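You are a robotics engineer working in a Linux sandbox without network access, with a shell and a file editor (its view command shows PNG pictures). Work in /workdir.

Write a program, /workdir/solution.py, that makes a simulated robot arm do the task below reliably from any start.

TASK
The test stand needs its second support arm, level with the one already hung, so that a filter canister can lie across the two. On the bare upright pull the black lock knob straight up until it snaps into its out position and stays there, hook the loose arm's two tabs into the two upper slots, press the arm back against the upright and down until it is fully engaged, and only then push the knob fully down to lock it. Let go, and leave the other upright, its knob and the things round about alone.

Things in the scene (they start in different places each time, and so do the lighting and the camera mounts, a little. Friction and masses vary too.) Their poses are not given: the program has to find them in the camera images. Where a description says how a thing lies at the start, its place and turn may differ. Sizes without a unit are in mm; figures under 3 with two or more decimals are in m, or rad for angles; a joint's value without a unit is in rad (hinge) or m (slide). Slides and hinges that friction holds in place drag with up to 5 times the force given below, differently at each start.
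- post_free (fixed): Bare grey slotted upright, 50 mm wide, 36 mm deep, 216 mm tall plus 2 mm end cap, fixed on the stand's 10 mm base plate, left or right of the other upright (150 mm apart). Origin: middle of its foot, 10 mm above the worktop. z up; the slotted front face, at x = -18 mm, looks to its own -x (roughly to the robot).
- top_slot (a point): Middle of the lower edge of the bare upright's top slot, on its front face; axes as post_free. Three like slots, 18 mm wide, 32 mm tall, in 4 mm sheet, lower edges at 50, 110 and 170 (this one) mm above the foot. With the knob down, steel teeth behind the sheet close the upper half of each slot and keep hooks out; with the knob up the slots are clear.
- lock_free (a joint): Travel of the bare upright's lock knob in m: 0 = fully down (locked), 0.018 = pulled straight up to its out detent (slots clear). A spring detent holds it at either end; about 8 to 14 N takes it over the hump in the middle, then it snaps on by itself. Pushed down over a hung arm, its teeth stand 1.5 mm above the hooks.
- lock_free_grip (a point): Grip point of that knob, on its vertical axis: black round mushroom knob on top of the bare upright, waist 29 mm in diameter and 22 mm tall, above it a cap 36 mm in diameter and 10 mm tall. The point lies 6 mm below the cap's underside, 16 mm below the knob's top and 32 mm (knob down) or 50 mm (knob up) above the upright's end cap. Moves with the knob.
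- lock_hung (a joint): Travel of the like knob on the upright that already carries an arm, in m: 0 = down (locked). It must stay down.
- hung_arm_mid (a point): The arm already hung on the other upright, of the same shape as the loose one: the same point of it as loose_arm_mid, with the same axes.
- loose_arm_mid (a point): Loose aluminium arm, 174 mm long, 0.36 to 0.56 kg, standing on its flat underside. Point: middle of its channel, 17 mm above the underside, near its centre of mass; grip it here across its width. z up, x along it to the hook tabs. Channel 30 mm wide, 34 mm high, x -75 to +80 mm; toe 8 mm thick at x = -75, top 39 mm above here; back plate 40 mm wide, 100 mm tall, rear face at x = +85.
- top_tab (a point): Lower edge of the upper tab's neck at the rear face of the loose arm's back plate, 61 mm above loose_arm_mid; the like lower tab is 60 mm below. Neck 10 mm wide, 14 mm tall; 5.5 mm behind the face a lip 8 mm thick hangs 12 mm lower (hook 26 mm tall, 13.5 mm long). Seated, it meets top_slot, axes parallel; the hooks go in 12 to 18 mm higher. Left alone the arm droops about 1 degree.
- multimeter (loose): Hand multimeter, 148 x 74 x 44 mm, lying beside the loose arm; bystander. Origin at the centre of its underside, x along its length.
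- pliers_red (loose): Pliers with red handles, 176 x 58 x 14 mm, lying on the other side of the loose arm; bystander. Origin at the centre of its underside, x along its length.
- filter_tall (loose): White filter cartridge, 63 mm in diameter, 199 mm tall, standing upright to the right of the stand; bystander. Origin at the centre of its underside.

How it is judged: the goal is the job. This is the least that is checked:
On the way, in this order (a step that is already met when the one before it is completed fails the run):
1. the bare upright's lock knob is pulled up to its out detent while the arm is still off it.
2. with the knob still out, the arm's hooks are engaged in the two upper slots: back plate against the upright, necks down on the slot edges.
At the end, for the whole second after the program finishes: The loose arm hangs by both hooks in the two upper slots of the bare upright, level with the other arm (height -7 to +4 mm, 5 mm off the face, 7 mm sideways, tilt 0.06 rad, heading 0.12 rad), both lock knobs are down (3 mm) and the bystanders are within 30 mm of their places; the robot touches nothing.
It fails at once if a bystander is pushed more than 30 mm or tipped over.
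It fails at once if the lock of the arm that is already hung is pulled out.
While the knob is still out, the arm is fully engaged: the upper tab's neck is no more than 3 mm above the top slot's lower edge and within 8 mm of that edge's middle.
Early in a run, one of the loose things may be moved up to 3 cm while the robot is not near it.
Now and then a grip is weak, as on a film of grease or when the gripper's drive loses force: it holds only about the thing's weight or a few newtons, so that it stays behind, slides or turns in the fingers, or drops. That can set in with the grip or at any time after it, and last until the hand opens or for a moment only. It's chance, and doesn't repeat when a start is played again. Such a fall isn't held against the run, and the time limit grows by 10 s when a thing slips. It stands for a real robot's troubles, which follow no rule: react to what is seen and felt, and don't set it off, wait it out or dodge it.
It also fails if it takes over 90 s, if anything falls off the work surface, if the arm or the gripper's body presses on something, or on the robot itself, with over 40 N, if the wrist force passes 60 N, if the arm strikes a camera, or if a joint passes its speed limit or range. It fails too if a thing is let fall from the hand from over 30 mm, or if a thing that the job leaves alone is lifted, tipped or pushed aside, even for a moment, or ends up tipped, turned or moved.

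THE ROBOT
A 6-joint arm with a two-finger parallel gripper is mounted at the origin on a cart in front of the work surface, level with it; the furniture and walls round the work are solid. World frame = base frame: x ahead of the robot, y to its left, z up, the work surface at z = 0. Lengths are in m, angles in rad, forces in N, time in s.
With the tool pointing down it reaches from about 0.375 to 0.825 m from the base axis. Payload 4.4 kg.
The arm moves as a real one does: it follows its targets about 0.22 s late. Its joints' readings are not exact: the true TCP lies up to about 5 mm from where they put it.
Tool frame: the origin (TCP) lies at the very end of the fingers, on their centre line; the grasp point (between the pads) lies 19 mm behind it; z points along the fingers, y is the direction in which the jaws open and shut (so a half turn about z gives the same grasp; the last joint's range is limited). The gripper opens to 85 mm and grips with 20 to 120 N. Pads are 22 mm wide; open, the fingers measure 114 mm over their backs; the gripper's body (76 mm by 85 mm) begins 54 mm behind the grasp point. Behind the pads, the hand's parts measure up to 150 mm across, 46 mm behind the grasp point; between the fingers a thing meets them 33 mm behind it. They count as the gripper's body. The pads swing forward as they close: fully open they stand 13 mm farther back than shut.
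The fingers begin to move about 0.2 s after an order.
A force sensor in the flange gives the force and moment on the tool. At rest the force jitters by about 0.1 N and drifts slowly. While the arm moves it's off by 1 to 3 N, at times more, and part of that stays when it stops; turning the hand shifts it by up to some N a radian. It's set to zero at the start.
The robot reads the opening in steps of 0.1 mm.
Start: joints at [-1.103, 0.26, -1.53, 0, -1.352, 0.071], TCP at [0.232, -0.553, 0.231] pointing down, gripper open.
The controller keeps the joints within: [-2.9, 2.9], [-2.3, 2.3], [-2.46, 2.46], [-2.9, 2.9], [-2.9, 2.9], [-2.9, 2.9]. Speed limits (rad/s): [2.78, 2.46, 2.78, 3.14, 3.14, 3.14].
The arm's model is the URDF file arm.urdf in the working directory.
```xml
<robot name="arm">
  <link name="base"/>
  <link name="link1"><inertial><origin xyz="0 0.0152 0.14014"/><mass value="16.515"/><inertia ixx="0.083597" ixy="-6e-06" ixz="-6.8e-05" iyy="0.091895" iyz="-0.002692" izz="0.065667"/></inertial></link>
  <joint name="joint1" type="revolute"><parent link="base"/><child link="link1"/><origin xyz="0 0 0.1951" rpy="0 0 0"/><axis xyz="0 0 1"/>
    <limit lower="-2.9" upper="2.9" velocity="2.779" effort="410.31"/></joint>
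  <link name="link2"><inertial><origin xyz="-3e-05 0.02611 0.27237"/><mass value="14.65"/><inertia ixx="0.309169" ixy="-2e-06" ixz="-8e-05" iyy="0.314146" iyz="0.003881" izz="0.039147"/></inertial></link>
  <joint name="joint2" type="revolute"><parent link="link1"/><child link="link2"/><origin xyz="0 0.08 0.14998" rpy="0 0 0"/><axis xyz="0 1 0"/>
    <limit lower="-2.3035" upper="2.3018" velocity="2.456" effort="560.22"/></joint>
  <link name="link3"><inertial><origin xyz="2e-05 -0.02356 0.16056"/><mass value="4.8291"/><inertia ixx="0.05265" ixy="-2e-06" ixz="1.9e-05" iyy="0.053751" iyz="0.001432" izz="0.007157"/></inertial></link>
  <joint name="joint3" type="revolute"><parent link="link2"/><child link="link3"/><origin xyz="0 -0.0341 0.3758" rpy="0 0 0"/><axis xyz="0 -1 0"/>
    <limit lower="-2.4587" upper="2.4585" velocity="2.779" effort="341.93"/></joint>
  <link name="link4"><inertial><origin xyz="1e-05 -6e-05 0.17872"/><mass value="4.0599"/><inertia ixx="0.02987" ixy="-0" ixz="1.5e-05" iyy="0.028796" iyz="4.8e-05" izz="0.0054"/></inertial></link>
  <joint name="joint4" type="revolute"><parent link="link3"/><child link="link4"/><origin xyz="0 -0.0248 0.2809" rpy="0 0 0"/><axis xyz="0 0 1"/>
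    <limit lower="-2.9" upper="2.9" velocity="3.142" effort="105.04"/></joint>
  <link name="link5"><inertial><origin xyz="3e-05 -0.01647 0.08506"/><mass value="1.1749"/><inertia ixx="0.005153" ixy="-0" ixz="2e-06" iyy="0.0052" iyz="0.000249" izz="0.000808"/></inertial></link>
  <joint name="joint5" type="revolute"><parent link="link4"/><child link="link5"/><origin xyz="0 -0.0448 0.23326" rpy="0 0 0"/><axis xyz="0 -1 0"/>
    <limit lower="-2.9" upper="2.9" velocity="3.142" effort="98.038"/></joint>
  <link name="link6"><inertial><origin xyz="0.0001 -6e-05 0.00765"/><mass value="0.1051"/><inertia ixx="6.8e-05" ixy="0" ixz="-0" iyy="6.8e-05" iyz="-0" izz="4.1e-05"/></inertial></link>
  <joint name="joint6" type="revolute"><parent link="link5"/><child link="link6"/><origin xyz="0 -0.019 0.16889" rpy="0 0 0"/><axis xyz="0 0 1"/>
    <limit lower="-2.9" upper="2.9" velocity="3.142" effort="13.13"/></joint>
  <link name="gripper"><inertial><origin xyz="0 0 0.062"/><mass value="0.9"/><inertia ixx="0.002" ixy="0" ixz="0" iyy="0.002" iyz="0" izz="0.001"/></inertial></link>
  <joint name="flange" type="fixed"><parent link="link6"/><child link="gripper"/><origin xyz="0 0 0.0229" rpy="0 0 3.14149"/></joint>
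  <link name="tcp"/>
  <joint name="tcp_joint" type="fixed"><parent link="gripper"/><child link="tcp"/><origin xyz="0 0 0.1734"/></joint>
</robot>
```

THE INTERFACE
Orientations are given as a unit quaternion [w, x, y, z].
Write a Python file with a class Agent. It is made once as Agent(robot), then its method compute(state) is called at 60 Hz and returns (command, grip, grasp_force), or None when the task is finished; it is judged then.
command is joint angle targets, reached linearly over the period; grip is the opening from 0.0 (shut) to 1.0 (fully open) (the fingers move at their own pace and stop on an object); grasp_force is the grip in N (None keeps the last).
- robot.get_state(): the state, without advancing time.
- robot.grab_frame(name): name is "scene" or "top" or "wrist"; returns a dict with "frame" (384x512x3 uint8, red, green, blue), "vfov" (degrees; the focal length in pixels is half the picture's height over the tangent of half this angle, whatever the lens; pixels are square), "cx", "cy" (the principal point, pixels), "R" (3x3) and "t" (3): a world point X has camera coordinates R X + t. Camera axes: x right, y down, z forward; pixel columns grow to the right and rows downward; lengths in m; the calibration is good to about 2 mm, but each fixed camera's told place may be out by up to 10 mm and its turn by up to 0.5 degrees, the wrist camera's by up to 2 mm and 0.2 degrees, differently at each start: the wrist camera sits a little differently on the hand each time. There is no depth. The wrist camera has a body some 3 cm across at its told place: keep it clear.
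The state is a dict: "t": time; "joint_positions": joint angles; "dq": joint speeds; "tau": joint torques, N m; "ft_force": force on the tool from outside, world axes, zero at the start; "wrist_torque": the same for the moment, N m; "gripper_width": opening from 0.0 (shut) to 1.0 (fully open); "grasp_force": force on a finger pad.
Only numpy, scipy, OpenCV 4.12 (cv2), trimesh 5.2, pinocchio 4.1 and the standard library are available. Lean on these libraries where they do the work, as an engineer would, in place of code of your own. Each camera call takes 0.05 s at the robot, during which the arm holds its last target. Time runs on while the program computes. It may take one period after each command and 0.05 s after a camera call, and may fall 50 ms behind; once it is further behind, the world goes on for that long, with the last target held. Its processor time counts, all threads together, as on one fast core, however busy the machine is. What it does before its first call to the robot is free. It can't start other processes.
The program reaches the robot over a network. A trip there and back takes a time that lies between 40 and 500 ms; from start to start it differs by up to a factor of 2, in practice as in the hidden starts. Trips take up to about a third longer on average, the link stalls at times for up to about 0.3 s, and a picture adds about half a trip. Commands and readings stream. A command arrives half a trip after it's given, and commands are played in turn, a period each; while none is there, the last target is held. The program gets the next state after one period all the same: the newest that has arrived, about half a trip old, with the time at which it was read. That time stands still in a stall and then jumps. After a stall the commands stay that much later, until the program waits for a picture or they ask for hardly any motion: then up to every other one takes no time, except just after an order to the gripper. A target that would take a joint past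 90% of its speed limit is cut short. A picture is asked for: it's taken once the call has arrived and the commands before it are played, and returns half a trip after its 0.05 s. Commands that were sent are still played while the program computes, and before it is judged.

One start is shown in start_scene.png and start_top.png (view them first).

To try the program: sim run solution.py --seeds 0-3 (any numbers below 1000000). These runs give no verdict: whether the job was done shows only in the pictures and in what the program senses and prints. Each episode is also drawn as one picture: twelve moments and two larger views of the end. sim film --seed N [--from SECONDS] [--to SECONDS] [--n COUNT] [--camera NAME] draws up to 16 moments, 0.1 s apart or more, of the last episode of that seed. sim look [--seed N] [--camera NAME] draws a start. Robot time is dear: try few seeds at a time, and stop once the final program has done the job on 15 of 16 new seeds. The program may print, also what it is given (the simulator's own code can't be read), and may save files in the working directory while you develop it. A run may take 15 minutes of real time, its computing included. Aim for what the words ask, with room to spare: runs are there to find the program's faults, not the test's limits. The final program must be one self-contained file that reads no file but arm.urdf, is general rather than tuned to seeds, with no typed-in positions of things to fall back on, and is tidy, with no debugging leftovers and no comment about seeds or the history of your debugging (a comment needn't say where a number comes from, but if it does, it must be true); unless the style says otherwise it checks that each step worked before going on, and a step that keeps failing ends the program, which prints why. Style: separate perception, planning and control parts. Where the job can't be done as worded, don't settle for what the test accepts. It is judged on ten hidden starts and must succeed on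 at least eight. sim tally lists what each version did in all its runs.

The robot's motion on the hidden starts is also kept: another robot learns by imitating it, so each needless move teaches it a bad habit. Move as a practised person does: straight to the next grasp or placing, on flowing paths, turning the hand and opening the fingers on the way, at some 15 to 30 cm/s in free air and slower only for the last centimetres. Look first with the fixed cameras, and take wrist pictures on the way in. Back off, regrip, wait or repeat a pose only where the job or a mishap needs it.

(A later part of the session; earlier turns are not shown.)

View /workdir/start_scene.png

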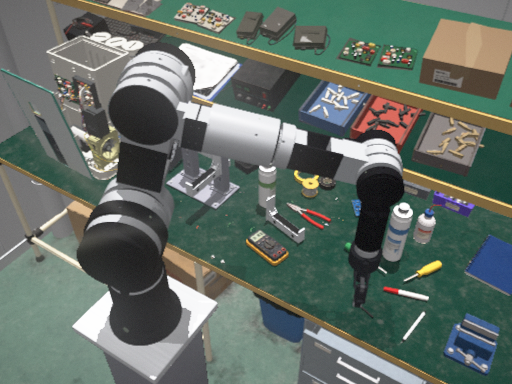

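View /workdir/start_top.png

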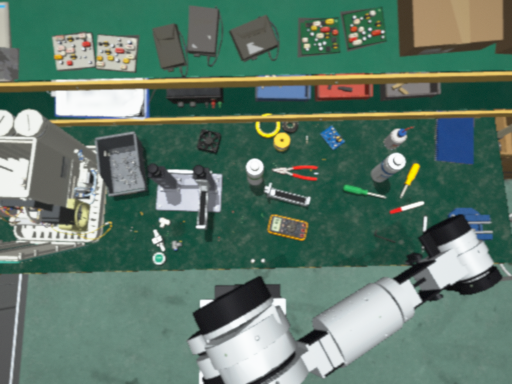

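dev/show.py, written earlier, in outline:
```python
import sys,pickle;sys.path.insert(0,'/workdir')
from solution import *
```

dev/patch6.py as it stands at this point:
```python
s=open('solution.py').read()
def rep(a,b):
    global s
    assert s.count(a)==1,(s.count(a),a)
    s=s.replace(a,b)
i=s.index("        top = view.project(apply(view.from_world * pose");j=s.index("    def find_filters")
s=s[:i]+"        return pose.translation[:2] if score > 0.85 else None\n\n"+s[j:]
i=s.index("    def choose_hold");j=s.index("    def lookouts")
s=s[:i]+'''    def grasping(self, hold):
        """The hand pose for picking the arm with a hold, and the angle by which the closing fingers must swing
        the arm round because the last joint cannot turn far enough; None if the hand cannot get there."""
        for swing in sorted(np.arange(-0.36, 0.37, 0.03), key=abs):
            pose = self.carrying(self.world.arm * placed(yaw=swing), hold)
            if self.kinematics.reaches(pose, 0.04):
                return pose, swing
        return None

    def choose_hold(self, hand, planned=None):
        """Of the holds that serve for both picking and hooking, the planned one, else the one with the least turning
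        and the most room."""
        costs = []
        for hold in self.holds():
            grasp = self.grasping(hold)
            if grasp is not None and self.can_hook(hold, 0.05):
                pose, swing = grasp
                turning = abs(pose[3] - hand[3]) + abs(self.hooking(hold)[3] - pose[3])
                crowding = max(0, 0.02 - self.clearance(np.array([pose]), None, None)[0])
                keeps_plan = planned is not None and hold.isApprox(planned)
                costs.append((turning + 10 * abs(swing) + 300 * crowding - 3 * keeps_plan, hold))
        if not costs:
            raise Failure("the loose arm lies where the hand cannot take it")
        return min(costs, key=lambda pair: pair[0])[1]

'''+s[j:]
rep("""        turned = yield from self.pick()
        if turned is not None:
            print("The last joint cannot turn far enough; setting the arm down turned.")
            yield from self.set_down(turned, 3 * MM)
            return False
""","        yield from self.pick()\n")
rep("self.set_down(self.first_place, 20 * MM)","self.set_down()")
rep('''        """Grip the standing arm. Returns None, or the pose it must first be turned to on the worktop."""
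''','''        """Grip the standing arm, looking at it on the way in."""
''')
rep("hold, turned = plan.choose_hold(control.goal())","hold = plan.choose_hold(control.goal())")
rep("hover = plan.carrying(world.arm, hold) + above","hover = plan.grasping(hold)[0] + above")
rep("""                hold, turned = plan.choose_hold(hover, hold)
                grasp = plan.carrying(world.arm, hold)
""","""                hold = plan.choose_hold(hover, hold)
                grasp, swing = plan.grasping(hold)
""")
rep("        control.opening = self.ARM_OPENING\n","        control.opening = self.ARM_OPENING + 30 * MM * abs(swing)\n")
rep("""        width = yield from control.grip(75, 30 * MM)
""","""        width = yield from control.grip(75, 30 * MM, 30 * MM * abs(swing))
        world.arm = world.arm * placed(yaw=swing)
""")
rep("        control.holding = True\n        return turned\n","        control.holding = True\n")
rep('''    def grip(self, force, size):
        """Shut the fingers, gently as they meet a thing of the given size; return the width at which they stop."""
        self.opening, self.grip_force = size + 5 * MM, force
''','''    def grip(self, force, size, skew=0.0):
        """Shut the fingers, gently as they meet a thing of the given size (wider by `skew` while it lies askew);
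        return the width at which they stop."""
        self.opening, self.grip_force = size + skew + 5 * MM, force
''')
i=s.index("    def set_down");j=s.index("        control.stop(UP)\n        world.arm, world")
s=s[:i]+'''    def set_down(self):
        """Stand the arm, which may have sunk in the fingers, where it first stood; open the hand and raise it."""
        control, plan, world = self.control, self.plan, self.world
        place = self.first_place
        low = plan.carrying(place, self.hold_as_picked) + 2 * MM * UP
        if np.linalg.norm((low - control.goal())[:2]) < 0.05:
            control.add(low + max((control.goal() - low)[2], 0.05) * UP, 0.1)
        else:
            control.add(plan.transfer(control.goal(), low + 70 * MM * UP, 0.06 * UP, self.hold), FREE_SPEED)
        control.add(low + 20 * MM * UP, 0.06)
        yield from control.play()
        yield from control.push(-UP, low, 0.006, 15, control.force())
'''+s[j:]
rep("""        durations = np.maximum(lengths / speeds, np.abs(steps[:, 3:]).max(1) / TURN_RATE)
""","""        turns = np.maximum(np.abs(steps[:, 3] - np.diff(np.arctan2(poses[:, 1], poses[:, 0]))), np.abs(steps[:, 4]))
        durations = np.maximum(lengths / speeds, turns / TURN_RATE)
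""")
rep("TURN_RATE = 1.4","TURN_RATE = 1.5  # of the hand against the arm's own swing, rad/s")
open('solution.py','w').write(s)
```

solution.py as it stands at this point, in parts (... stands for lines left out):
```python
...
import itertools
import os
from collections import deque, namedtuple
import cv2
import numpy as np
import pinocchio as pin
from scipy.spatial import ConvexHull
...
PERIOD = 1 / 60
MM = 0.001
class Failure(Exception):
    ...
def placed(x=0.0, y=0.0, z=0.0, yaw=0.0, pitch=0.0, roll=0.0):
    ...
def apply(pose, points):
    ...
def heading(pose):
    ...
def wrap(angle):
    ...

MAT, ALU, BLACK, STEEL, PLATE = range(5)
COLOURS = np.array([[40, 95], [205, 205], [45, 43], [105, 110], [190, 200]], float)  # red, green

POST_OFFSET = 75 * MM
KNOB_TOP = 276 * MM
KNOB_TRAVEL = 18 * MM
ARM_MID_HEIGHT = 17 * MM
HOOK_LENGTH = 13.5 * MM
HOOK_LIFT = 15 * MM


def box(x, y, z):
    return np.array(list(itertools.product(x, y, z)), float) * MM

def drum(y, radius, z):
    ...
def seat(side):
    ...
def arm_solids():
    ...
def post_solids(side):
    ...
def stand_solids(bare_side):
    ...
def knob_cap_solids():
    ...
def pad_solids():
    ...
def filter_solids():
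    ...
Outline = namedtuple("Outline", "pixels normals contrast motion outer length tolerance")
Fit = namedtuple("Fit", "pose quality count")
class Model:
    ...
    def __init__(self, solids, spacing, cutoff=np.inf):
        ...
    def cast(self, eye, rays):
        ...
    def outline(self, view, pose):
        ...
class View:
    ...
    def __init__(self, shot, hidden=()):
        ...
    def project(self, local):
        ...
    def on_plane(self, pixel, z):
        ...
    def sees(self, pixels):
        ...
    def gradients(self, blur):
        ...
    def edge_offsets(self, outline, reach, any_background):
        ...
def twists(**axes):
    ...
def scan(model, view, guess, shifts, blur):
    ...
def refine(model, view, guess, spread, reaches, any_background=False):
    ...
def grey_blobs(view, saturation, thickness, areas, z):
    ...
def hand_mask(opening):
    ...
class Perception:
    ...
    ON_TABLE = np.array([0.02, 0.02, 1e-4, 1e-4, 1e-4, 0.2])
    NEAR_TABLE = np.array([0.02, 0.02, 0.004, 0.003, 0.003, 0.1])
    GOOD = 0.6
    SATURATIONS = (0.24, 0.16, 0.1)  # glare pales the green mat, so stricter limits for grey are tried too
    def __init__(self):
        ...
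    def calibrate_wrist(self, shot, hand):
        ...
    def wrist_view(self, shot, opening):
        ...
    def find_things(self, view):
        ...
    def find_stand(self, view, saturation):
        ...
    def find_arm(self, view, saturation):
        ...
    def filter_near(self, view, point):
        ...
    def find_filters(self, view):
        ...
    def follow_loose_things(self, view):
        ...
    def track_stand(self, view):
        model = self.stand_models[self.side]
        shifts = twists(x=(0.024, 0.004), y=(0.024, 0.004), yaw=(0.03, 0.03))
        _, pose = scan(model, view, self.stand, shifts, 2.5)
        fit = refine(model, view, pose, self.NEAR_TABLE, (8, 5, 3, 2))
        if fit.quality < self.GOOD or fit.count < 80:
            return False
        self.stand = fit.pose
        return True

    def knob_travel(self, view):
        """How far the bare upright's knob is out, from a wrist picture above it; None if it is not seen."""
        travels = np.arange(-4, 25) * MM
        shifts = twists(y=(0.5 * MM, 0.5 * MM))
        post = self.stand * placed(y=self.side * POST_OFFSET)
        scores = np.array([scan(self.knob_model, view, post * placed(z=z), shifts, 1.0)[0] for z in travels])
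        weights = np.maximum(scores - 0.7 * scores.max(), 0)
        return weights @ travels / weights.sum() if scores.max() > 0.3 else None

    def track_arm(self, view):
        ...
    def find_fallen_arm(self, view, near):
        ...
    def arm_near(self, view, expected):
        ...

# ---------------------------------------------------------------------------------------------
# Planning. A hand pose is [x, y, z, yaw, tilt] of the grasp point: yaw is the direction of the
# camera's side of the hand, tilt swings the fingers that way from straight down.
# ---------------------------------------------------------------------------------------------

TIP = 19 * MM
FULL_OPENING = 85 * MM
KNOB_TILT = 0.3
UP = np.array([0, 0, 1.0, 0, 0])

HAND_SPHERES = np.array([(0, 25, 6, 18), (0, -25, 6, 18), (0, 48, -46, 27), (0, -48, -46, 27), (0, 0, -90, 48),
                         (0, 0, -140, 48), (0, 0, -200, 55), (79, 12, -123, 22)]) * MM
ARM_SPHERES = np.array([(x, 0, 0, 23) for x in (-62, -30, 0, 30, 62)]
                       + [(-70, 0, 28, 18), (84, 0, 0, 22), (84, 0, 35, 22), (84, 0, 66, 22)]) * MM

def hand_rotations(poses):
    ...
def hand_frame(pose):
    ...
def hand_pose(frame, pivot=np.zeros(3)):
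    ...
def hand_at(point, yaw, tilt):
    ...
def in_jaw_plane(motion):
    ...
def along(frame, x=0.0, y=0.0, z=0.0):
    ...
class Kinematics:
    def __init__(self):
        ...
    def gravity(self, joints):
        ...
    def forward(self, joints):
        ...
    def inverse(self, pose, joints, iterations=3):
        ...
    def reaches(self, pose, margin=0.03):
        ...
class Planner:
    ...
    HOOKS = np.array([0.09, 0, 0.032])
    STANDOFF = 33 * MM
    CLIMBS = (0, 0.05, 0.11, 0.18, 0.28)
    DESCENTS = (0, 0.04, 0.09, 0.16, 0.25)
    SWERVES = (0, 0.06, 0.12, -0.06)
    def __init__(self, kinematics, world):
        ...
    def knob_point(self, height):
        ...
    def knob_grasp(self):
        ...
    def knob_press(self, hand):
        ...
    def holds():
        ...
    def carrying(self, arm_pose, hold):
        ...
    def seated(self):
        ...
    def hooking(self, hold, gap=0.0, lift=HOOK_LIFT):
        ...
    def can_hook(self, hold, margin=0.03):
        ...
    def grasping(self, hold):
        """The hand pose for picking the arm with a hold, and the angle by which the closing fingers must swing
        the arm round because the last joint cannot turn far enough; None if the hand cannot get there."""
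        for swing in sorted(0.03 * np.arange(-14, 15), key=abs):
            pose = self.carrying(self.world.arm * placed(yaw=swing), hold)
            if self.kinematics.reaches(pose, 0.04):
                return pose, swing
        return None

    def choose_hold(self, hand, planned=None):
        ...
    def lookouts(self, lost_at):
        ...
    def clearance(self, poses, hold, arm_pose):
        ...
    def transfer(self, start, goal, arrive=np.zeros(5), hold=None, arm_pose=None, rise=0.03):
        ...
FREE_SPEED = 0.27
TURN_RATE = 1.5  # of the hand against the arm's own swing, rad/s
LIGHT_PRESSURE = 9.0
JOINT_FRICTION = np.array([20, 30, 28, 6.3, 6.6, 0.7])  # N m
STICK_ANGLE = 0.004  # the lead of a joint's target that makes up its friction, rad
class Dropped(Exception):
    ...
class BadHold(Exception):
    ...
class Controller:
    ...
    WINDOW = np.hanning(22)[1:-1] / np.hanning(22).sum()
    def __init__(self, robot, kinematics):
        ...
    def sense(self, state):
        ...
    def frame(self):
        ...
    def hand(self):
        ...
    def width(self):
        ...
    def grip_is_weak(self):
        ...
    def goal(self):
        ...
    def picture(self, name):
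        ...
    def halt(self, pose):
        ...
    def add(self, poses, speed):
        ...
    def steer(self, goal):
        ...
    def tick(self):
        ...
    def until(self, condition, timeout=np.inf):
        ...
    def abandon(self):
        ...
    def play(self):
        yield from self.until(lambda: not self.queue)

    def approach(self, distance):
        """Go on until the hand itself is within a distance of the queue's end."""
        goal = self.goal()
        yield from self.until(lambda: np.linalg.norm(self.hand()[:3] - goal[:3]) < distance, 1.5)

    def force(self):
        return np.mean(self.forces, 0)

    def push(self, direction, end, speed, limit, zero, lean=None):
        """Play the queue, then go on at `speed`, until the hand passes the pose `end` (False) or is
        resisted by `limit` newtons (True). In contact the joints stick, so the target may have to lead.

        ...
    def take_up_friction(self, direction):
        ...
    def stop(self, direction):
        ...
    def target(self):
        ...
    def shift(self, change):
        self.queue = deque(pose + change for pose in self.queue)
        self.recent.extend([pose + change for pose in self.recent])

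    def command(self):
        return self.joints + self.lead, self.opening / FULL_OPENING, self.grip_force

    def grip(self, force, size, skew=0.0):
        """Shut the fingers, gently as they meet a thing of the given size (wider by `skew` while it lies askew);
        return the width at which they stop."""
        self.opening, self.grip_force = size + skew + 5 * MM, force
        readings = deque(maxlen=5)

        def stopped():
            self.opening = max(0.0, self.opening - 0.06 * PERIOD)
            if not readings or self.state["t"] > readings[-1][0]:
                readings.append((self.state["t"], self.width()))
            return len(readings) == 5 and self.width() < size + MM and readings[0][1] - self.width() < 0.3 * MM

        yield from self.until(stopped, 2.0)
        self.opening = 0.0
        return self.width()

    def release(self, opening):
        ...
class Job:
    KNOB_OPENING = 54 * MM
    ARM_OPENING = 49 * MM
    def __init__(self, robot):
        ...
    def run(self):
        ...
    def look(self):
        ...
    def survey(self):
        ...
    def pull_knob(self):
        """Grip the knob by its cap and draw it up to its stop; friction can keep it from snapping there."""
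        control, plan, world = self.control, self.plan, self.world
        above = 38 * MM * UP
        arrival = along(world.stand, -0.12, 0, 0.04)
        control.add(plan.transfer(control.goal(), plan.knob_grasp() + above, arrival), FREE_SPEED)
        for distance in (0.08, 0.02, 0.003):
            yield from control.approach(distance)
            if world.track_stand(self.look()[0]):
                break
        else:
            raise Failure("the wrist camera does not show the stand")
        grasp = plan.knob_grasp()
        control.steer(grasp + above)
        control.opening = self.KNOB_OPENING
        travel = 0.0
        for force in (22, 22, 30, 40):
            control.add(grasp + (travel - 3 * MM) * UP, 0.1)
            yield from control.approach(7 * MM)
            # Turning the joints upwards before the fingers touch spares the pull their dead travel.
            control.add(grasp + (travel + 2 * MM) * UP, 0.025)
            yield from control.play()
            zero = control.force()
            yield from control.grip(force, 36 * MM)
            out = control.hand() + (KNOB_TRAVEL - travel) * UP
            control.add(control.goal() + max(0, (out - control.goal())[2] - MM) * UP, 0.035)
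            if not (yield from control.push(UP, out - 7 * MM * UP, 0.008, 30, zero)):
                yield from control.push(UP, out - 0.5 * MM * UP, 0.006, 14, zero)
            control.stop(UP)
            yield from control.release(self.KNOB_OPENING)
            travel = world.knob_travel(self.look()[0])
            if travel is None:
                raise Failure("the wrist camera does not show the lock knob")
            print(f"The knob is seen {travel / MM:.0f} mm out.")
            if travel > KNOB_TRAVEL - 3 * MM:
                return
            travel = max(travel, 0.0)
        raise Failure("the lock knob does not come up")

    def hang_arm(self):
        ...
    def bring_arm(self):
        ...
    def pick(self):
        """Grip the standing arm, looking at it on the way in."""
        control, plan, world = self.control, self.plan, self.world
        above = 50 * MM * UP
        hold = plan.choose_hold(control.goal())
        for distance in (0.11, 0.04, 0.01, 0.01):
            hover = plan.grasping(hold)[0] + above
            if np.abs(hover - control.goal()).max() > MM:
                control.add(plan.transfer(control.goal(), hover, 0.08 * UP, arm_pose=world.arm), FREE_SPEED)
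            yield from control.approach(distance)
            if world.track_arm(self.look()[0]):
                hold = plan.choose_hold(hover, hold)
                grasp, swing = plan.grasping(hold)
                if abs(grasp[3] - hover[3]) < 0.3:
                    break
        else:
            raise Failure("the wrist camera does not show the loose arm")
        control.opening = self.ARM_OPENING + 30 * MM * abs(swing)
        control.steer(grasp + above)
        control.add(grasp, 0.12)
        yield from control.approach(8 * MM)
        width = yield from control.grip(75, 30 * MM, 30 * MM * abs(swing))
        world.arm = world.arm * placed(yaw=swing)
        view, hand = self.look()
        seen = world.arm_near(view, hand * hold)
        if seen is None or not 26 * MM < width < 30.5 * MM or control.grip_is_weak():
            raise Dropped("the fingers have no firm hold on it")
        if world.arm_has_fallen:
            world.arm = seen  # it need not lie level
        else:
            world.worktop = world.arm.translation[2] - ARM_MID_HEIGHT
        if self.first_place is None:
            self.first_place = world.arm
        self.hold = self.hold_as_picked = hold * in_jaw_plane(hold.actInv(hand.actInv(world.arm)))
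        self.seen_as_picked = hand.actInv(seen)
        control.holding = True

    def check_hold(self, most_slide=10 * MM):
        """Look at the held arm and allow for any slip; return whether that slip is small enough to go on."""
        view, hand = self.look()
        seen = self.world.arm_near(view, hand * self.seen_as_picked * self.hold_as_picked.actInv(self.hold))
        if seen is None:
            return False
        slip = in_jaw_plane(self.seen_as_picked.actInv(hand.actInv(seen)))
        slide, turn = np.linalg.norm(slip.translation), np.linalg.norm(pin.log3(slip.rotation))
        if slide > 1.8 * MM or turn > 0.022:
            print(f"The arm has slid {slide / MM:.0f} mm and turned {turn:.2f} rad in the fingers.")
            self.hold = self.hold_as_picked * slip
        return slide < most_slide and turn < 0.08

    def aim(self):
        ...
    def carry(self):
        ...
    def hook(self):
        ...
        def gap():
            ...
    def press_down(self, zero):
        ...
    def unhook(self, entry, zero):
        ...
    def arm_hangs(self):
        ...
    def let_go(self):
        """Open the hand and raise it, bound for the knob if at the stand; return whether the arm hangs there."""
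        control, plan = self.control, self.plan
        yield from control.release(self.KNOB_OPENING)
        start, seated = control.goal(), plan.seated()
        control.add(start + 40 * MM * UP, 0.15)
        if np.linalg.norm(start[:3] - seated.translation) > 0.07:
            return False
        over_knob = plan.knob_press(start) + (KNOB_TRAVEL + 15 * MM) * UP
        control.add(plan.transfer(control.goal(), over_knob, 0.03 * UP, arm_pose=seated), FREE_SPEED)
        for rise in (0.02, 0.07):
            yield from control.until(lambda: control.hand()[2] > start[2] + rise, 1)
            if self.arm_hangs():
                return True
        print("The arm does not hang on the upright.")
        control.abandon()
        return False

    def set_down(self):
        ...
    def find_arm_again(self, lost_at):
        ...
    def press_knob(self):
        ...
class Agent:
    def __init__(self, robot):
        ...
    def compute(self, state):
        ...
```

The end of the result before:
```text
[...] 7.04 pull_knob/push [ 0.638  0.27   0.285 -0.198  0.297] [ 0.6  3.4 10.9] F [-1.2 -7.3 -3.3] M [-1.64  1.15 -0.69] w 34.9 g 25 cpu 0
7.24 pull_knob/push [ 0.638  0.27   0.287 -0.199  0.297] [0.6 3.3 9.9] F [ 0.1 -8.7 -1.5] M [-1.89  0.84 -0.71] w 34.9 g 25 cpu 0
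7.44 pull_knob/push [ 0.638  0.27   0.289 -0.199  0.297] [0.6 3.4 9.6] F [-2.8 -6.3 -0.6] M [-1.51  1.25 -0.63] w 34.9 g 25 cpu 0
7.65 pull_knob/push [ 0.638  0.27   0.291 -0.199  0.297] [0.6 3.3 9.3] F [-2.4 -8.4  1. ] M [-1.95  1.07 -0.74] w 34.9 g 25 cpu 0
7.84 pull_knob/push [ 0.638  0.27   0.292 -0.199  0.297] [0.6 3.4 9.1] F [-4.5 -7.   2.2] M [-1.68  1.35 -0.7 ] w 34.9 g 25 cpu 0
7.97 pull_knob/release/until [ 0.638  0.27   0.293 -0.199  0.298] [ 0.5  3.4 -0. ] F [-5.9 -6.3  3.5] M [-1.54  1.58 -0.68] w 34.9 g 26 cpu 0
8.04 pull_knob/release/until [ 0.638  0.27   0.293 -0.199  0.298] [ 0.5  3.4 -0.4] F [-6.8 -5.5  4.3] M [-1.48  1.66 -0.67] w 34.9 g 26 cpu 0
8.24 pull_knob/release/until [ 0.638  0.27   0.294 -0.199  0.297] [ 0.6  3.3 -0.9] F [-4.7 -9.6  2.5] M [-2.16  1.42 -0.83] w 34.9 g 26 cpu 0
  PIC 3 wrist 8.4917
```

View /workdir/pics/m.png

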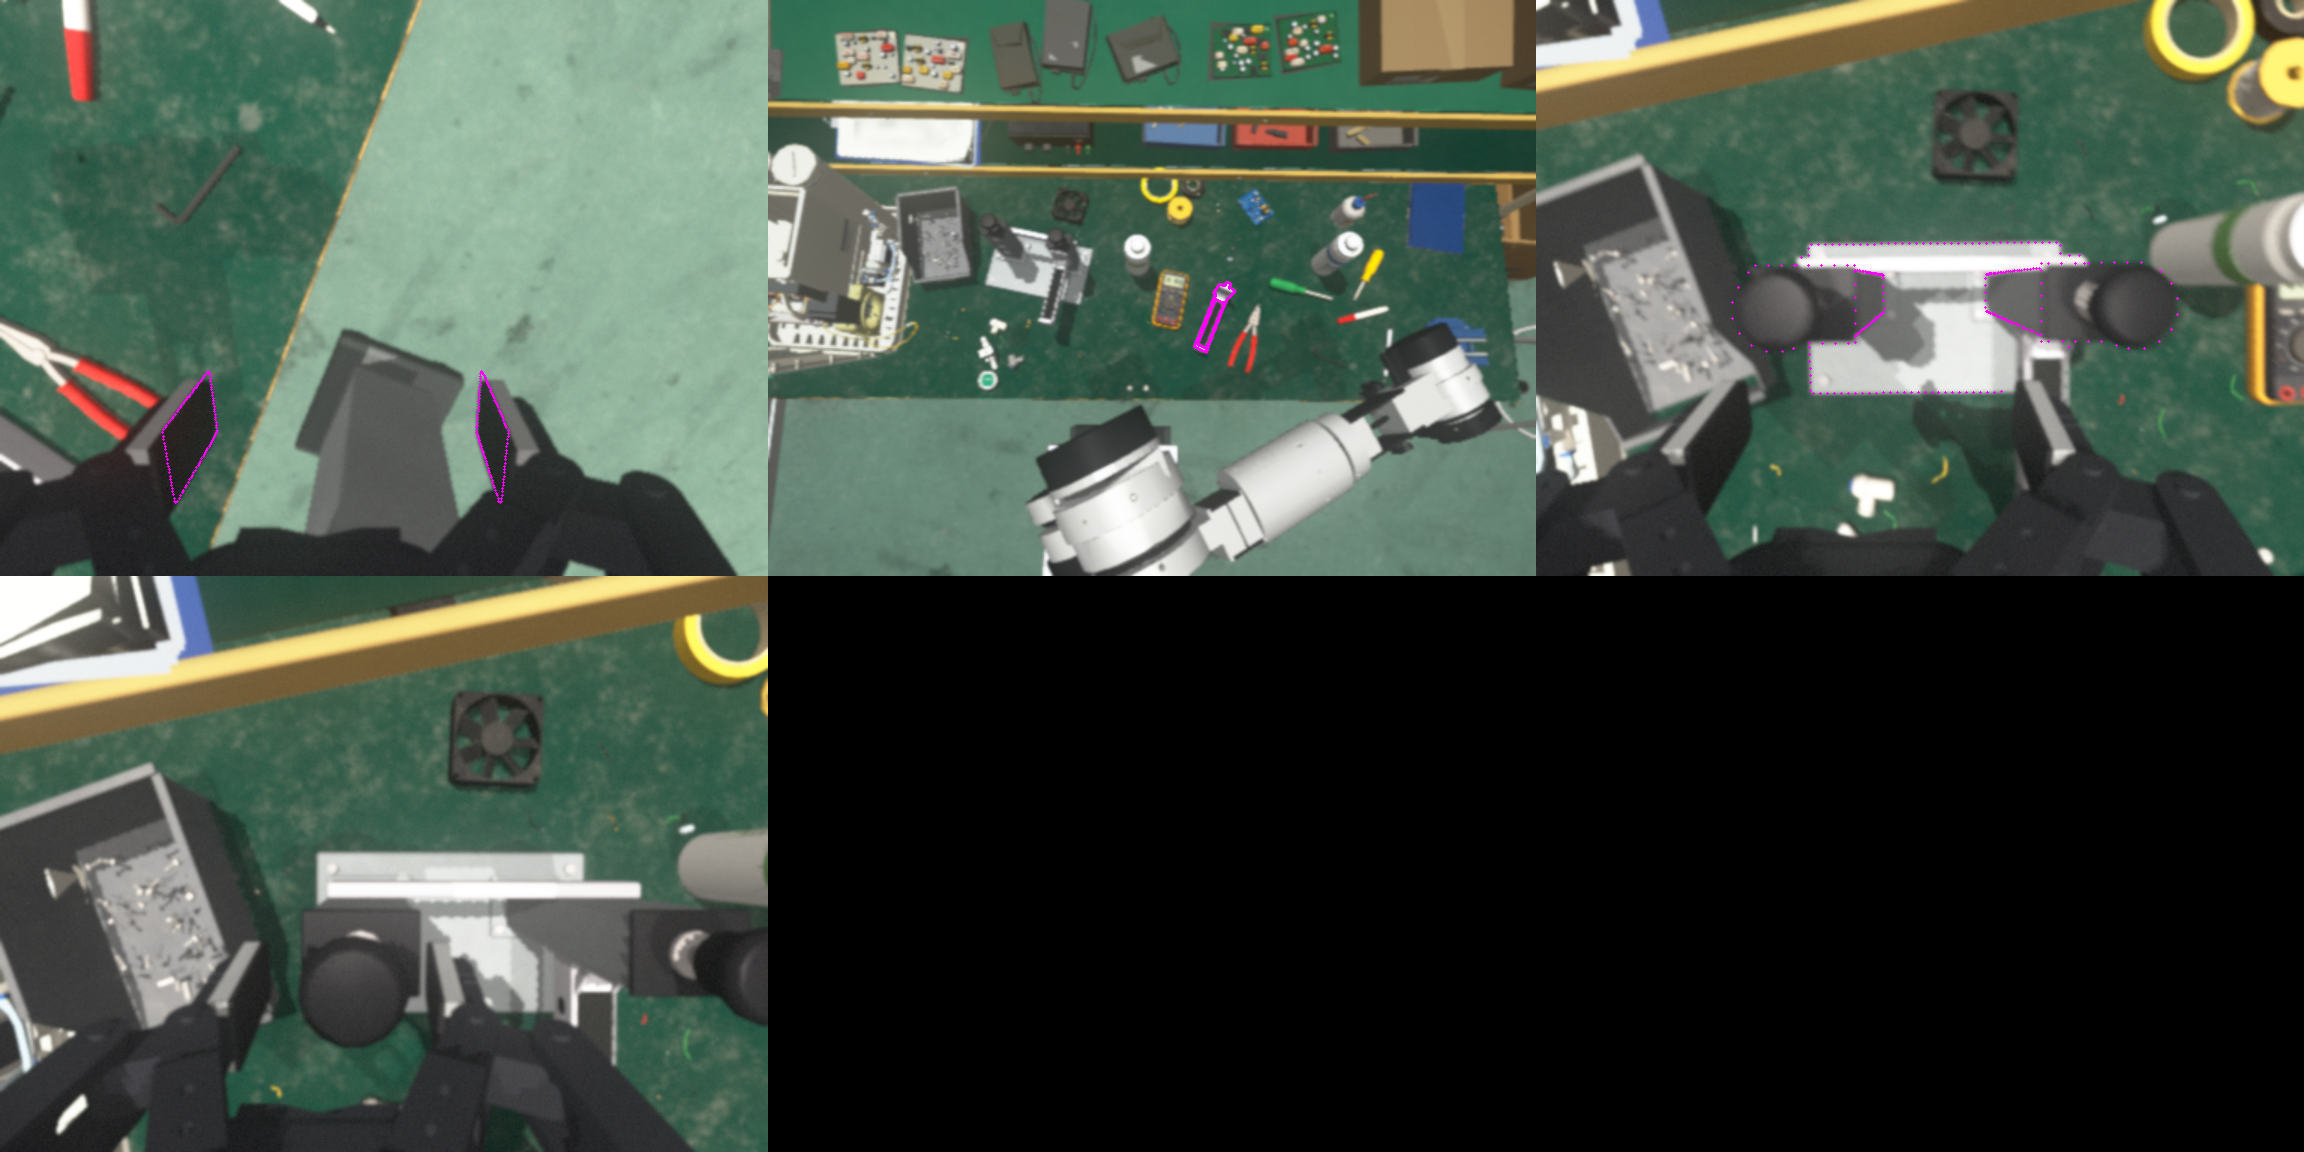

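```bash
cd /workdir && cat > dev/stand.py <<'E'
from show import *
import glob
K=Kinematics();W=Perception()
for f in sorted(glob.glob('data/run_*')):
    tag=f[9:14];pics=[e for e in load(tag) if e[0]=='pic']
    if pics[0][1]!='wrist' or len(pics)<4: continue
    W.calibrate_wrist(pics[0][2],K.forward(pics[0][3]['joint_positions']));W.find_things(View(pics[1][2]))
    v,h=W.wrist_view(pics[2][2],.085);m=W.stand_models[W.side];g=W.stand
    out=tag
    for blur,sh in ((2.5,twists(x=(0.024, 0.004), y=(0.024, 0.004), yaw=(0.03, 0.03))),(1.5,twists(x=(0.024, 0.003), y=(0.024, 0.003), yaw=(0.03, 0.015)))):
        sc,p=scan(m,v,g,sh,blur)
        for re in ((8,5,3,2),(5,3,2,2)):
            fit=refine(m,v,p,W.NEAR_TABLE,re);out+=' | %.2f %s q%.2f'%(sc,(fit.pose.translation*1000).round(1),fit.quality)
    fit=refine(m,v,fit.pose,W.NEAR_TABLE,(8,5,3,2))
    print(out,'|| q%.2f'%fit.quality,(g.translation*1000).round(0),(p.translation*1000).round(0))
    if tag=='01d6f':
        im=cv2.resize(v.rgb,None,fx=4,fy=4,interpolation=cv2.INTER_CUBIC)
        for q in m.outline(v,fit.pose).pixels: cv2.circle(im,(int(q[0]*4+2),int(q[1]*4+2)),2,(255,0,255),-1)
        cv2.imwrite('pics/z.png',im[550:1150,400:1900,::-1])
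E
python dev/stand.py
```

View /workdir/pics/z.png

```text
01d6f | 0.85 [623.6 199.3   1.8] q0.73 | 0.85 [623.6 199.4   1.8] q0.73 | 0.82 [623.6 199.4   1.8] q0.73 | 0.82 [623.6 199.4   1.8] q0.74 || q0.73 [620. 179.  -0.] [624. 200.  -0.]
0cbeb | 0.92 [582.6 180.    1.4] q0.95 | 0.92 [582.6 179.9   1.4] q0.94 | 0.90 [582.6 180.    1.4] q0.95 | 0.90 [582.6 179.9   1.5] q0.94 || q0.94 [595. 180.  -0.] [580. 180.  -0.]
27082 | 0.90 [570.6 148.8   1.8] q0.88 | 0.90 [570.6 148.8   1.8] q0.88 | 0.90 [570.6 148.8   1.8] q0.86 | 0.90 [570.6 148.8   1.8] q0.88 || q0.87 [581. 149.  -0.] [569. 148.  -0.]
327c3 | 0.83 [572.7  92.5   2.8] q0.88 | 0.83 [572.7  92.5   2.8] q0.88 | 0.79 [572.7  92.5   2.8] q0.87 | 0.79 [572.7  92.5   2.8] q0.87 || q0.87 [575.  82.   0.] [574.  94.   0.]
32dd2 | 0.91 [631.9  42.6   2.1] q0.94 | 0.91 [631.9  42.6   2.1] q0.94 | 0.86 [631.9  42.7   2.1] q0.94 | 0.86 [631.9  42.7   2.2] q0.94 || q0.94 [644.  47.   0.] [632.  42.   0.]
56d72 | 0.89 [615.5 158.7   2.6] q0.93 | 0.89 [615.5 158.7   2.5] q0.93 | 0.89 [615.5 158.7   2.5] q0.93 | 0.89 [615.5 158.7   2.5] q0.92 || q0.94 [624. 155.   0.] [616. 159.   0.]
5be57 | 0.91 [588.8 171.4   1.1] q0.95 | 0.91 [588.8 171.4   1.1] q0.95 | 0.92 [588.8 171.4   1.1] q0.95 | 0.92 [588.8 171.4   1.1] q0.95 || q0.95 [591. 164.  -0.] [589. 170.  -0.]
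64d7d | 0.91 [610.3 123.4   1.8] q0.91 | 0.91 [610.3 123.4   1.8] q0.91 | 0.88 [610.3 123.4   1.8] q0.91 | 0.88 [610.3 123.4   1.8] q0.91 || q0.91 [614. 122.  -0.] [611. 122.  -0.]
6d226 | 0.95 [635.8 110.6   0.8] q0.90 | 0.95 [635.8 110.7   0.8] q0.90 | 0.90 [635.8 110.7   0.8] q0.90 | 0.90 [635.9 110.7   0.8] q0.90 || q0.90 [636. 105.  -0.] [636. 108.  -0.]
74eeb | 0.87 [564.2  87.9   1. ] q0.93 | 0.87 [564.2  87.8   1. ] q0.93 | 0.89 [564.2  87.9   1. ] q0.94 | 0.89 [564.2  87.8   1. ] q0.93 || q0.92 [578.  89.  -0.] [563.  86.  -0.]
802b9 | 0.95 [636.5 184.7   1. ] q0.94 | 0.95 [636.5 184.7   1. ] q0.95 | 0.96 [636.5 184.7   1. ] q0.94 | 0.96 [636.5 184.7   1. ] q0.95 || q0.94 [630. 182.  -0.] [636. 184.  -0.]
bef0e | 0.96 [611.9  56.3   1.8] q0.97 | 0.96 [611.9  56.3   1.8] q0.97 | 0.94 [611.9  56.3   1.8] q0.97 | 0.94 [611.9  56.3   1.8] q0.97 || q0.97 [611.  43.  -0.] [610.  58.  -0.]
c6a9f | 0.94 [635.3 157.6   1.4] q0.94 | 0.94 [635.3 157.7   1.4] q0.94 | 0.92 [635.3 157.6   1.3] q0.94 | 0.92 [635.3 157.6   1.4] q0.94 || q0.94 [637. 152.  -0.] [634. 156.  -0.]
f61d8 | 0.91 [614.1 199.    2.2] q0.93 | 0.91 [614.1 199.1   2.2] q0.92 | 0.91 [614.1 199.1   2.2] q0.93 | 0.91 [614.1 199.    2.2] q0.93 || q0.93 [609. 207.  -0.] [613. 199.  -0.]
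fa6a1 | 0.97 [595.7 209.7   1.4] q0.90 | 0.97 [595.7 209.7   1.4] q0.90 | 0.94 [595.7 209.7   1.4] q0.90 | 0.94 [595.7 209.7   1.4] q0.90 || q0.90 [598. 210.  -0.] [595. 211.  -0.]
```

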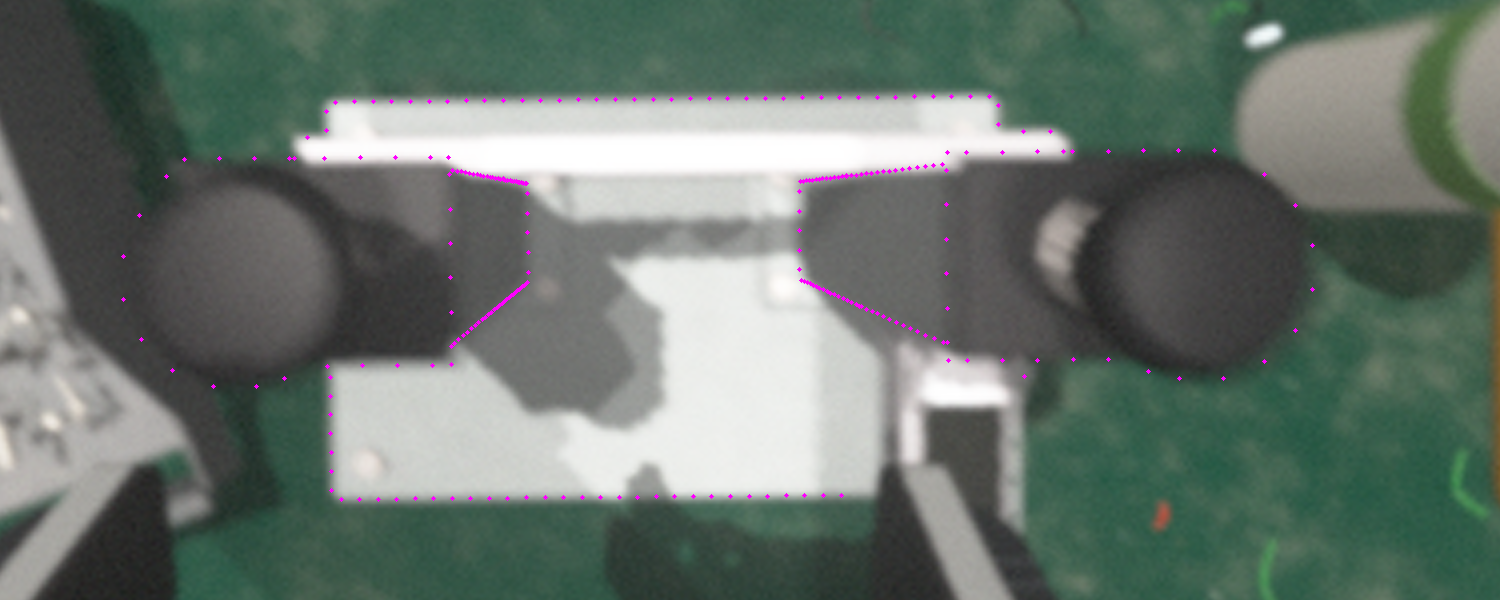

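```bash
cd /workdir && cat > dev/stand2.py <<'E'
from show import *
import glob
K=Kinematics();W=Perception()
for f in sorted(glob.glob('data/run_*')):
    tag=f[9:14];L=load(tag);pics=[e for e in L if e[0]=='pic']
    if pics[0][1]!='wrist' or len(pics)<4 or tag=='fa6a1': continue
    W.calibrate_wrist(pics[0][2],K.forward(pics[0][3]['joint_positions']));W.find_things(View(pics[1][2]))
    v,h=W.wrist_view(pics[2][2],.085);W.track_stand(v);a=W.stand
    T=[e for e in L if e[0]=='tick'];t=pics[2][3]['t'];st=pics[2][3]
    vel=(K.forward(st['joint_positions']+.001*st['dq']).translation-K.forward(st['joint_positions']).translation)*1000
    dh=(h.translation-K.forward(st['joint_positions']).translation)*1000
    v,h=W.wrist_view(pics[3][2],.045);fit=refine(W.stand_models[W.side],v,a,W.NEAR_TABLE,(8,5,3,2))
    g=[e for e in T if e[3].startswith('pull_knob/push')][0]
    print(tag,'mount',(W.mount_error.translation*1e3).round(1),'vel',vel.round(2),'told-now',dh.round(1),'still-moving',((fit.pose.translation-a.translation)*1e3).round(1),'q%.2f'%fit.quality,'knob',W.knob_travel(v),'grip dy %.1f'%((K.forward(g[1]['joint_positions']).translation-K.forward(g[2][0]).translation)[1]*1e3))
E
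python dev/stand2.py
```

```text
01d6f mount [-0.7 -0.2  0.1] vel [ 0.11  0.09 -0.04] told-now [-9.3 -8.9  3.2] still-moving [-1.3 -2.2 -0.1] q0.79 knob None grip dy -2.9
0cbeb mount [ 0.4  0.7 -0.2] vel [ 0.12  0.12 -0.04] told-now [-10.5 -12.4   3. ] still-moving [-0.2 -0.8 -0. ] q0.87 knob 0.019658493388663607 grip dy -1.1
27082 mount [-1.1  0.3  0.3] vel [ 0.13  0.15 -0.04] told-now [-11.1 -14.4   2.2] still-moving [-0.1 -0.5 -0. ] q0.81 knob 0.01816692437145801 grip dy -1.2
327c3 mount [ 0.4 -0.  -0.6] vel [ 0.13  0.15 -0.03] told-now [-11.8 -14.7   2. ] still-moving [ 0.6 -0.1 -0.5] q0.77 knob 0.01715622472627387 grip dy -0.0
32dd2 mount [ 1.  -0.3  2. ] vel [ 0.15  0.13 -0.03] told-now [-13.4 -12.7   1.7] still-moving [ 0.4 -0.1 -0.1] q0.84 knob 0.0179052552040083 grip dy -0.2
56d72 mount [-0.8  0.5 -0.4] vel [ 0.14  0.13 -0.03] told-now [-10.9 -11.5   1.9] still-moving [ 0.3 -0.6 -0.2] q0.82 knob 0.017002806661223814 grip dy -0.4
5be57 mount [-0.1 -0.7 -0.2] vel [ 0.09  0.05 -0.04] told-now [-5.6 -4.   2.4] still-moving [-0.2 -0.5  0. ] q0.81 knob 0.02029276211317742 grip dy -0.9
64d7d mount [ 0.2 -0.6 -0.4] vel [ 0.11  0.08 -0.04] told-now [-9.4 -7.6  3.1] still-moving [ 0.3  0.  -0.3] q0.86 knob -0.00021407185192613606 grip dy -0.1
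6d226 mount [1.8 0.4 0.9] vel [ 0.12  0.1  -0.04] told-now [-9.4 -8.7  3. ] still-moving [ 0.3 -0.2  0.4] q0.69 knob 0.018809154136444076 grip dy -0.6
74eeb mount [1.4 1.4 0.1] vel [ 0.12  0.15 -0.03] told-now [-10.9 -14.5   2.2] still-moving [0.4 0.  0.5] q0.82 knob 0.018180287456040826 grip dy -0.3
802b9 mount [ 0.6 -0.1  1.8] vel [0.1  0.05 0.01] told-now [-8.1 -4.7 -2. ] still-moving [ 0.2 -0.3  0.4] q0.81 knob 0.018196941503879356 grip dy -0.5
bef0e mount [0.3 0.5 0.5] vel [0.07 0.03 0.  ] told-now [-5.2 -2.6 -0.8] still-moving [ 0.3  0.  -0.2] q0.85 knob 0.018970110950724865 grip dy -0.4
c6a9f mount [ 0.3  0.6 -1.3] vel [ 0.08  0.05 -0.03] told-now [-7.  -5.3  3. ] still-moving [ 0.2 -0.1  0.2] q0.84 knob 0.018609203843277487 grip dy -0.5
f61d8 mount [-0.5 -1.3 -0.2] vel [ 0.13  0.16 -0.03] told-now [ -9.  -11.4   1.8] still-moving [ 0.7 -0.2 -0.3] q0.75 knob 0.018040080754592635 grip dy -0.4
```

```bash
cd /workdir && cat > dev/patch7.py <<'E'
s=open('solution.py').read()
def rep(a,b):
    global s
    assert s.count(a)==1,(s.count(a),a)
    s=s.replace(a,b)
rep("for distance in (0.08, 0.02, 0.003):","for distance in (0.05, 0.01, 0.003):")
rep("twists(x=(0.024, 0.004), y=(0.024, 0.004), yaw=(0.03, 0.03))","twists(x=(0.032, 0.004), y=(0.032, 0.004), yaw=(0.03, 0.03))")
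rep("""        _, pose = scan(model, view, self.stand, shifts, 2.5)
        fit = refine(model, view, pose, self.NEAR_TABLE, (8, 5, 3, 2))
""","""        return self.refit_stand(view, scan(model, view, self.stand, shifts, 2.5)[1])

    def refit_stand(self, view, guess):
        fit = refine(self.stand_models[self.side], view, guess, self.NEAR_TABLE, (8, 5, 3, 2))
""")
rep("        model = self.stand_models[self.side]\n","")
rep("scan(model, view, self.stand, shifts, 2.5)[1]","scan(self.stand_models[self.side], view, self.stand, shifts, 2.5)[1]")
rep("twists(y=(0.5 * MM, 0.5 * MM))","twists(y=(MM, 0.5 * MM))")
rep("""            yield from control.release(self.KNOB_OPENING)
            travel = world.knob_travel(self.look()[0])
            if travel is None:
                raise Failure("the wrist camera does not show the lock knob")
            print(f"The knob is seen {travel / MM:.0f} mm out.")
""","""            came_along = control.width() > 33 * MM
            yield from control.release(self.KNOB_OPENING)
            view, _ = self.look()
            world.refit_stand(view, world.stand)
            grasp, travel = plan.knob_grasp(), world.knob_travel(view)
            if travel is None:
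                print("The knob does not show against its background; going by the fingers.")
                travel = KNOB_TRAVEL if came_along else 0.0
            print(f"The knob is {travel / MM:.0f} mm out.")
""")
rep('''the angle by which the closing fingers must swing
        the arm round because''','''the angle by which the arm must first be swung
        round because''')
rep("""        control.add(grasp, 0.12)
        yield from control.approach(8 * MM)
        width = yield from control.grip(75, 30 * MM, 30 * MM * abs(swing))
        world.arm = world.arm * placed(yaw=swing)
""","""        control.add(grasp, 0.12)
        yield from control.approach(8 * MM)
        if swing:
            yield from self.swing_arm(hold, swing)
        width = yield from control.grip(75, 30 * MM)
""")
rep('''    def grip(self, force, size, skew=0.0):
        """Shut the fingers, gently as they meet a thing of the given size (wider by `skew` while it lies askew);
        return the width at which they stop."""
        self.opening, self.grip_force = size + skew + 5 * MM, force
''','''    def grip(self, force, size):
        """Shut the fingers, gently as they meet a thing of the given size; return the width at which they stop."""
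        self.opening, self.grip_force = size + 5 * MM, force
''')
rep('''    def force(self):
''','''    def settle(self):
        """Go on until the hand has taken the place and the turn of the queue's end."""
        goal = self.goal()
        yield from self.until(lambda: np.all(np.abs(self.hand() - goal) < (0.003, 0.003, 0.003, 0.01, 0.01)), 1.0)

    def force(self):
''')
rep('''    def check_hold(self, most''','''    def swing_arm(self, hold, swing):
        """Turn the standing arm with the half-open fingers until the last joint can line the hand up with it."""
        control, plan, world = self.control, self.plan, self.world
        slack = abs(swing) + 0.06
        control.opening = (ARM_WIDTH + PAD_WIDTH * np.sin(slack)) / np.cos(slack)
        world.arm = world.arm * placed(yaw=swing + 0.08 * np.sign(swing))
        control.add(plan.carrying(world.arm * placed(yaw=slack * np.sign(swing)), hold), 0.1)
        yield from control.settle()
        control.add(plan.carrying(world.arm, hold), 0.1)
        yield from control.settle()
        if not world.track_arm(self.look()[0]):
            raise Dropped("it is not seen between the fingers")
        grasp, swing = plan.grasping(hold) or (None, np.inf)
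        if abs(swing) > 0.04:
            raise Dropped("it has not swung round")
        control.add(grasp, 0.05)
        yield from control.play()

    def check_hold(self, most''')
rep("control.grip(75, 30 * MM)","control.grip(75, ARM_WIDTH)")
rep("not 26 * MM < width < 30.5 * MM","not -4 * MM < width - ARM_WIDTH < 0.5 * MM")
rep("ARM_MID_HEIGHT = 17 * MM\n","ARM_WIDTH = 30 * MM\nARM_MID_HEIGHT = 17 * MM\n")
rep("FULL_OPENING = 85 * MM\n","FULL_OPENING = 85 * MM\nPAD_WIDTH = 22 * MM\n")
rep("and self.width() < size + MM and readings","and self.width() < size + 4 * MM and readings")
open('solution.py','w').write(s)
E
python dev/patch7.py; sed -i 's/;fit=refine(W.stand_models\[W.side\],v,a,W.NEAR_TABLE,(8,5,3,2))/&;W.refit_stand(v,a)/' dev/stand2.py; python dev/stand2.py | awk '{print $1,$(NF-5),$(NF-3)}'; grep -n "def grip(" -A16 solution.py
```

```text
01d6f q0.79 0.019836954740070606
0cbeb q0.87 0.01976732577401198
27082 q0.81 0.019085520747906256
327c3 q0.77 0.019547987580544986
32dd2 q0.84 0.019477095427983693
56d72 q0.82 0.018479230957833503
5be57 q0.81 0.020011061753530228
64d7d q0.86 0.0012874412385603454
6d226 q0.69 0.02009276449899042
74eeb q0.82 0.019432185677285024
802b9 q0.81 0.01992518453233361
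bef0e q0.85 0.019546079539494863
c6a9f q0.84 0.019783432129897034
f61d8 q0.75 0.01910618363720437
844:    def grip(self, force, size):
845-        """Shut the fingers, gently as they meet a thing of the given size; return the width at which they stop."""
846-        self.opening, self.grip_force = size + 5 * MM, force
847-        readings = deque(maxlen=5)
848-
849-        def stopped():
850-            self.opening = max(0.0, self.opening - 0.06 * PERIOD)
851-            if not readings or self.state["t"] > readings[-1][0]:
852-                readings.append((self.state["t"], self.width()))
853-            return len(readings) == 5 and self.width() < size + 4 * MM and readings[0][1] - self.width() < 0.3 * MM
854-
855-        yield from self.until(stopped, 2.0)
856-        self.opening = 0.0
857-        return self.width()
858-
859-    def release(self, opening):
860-        self.holding, self.opening = False, opening
```

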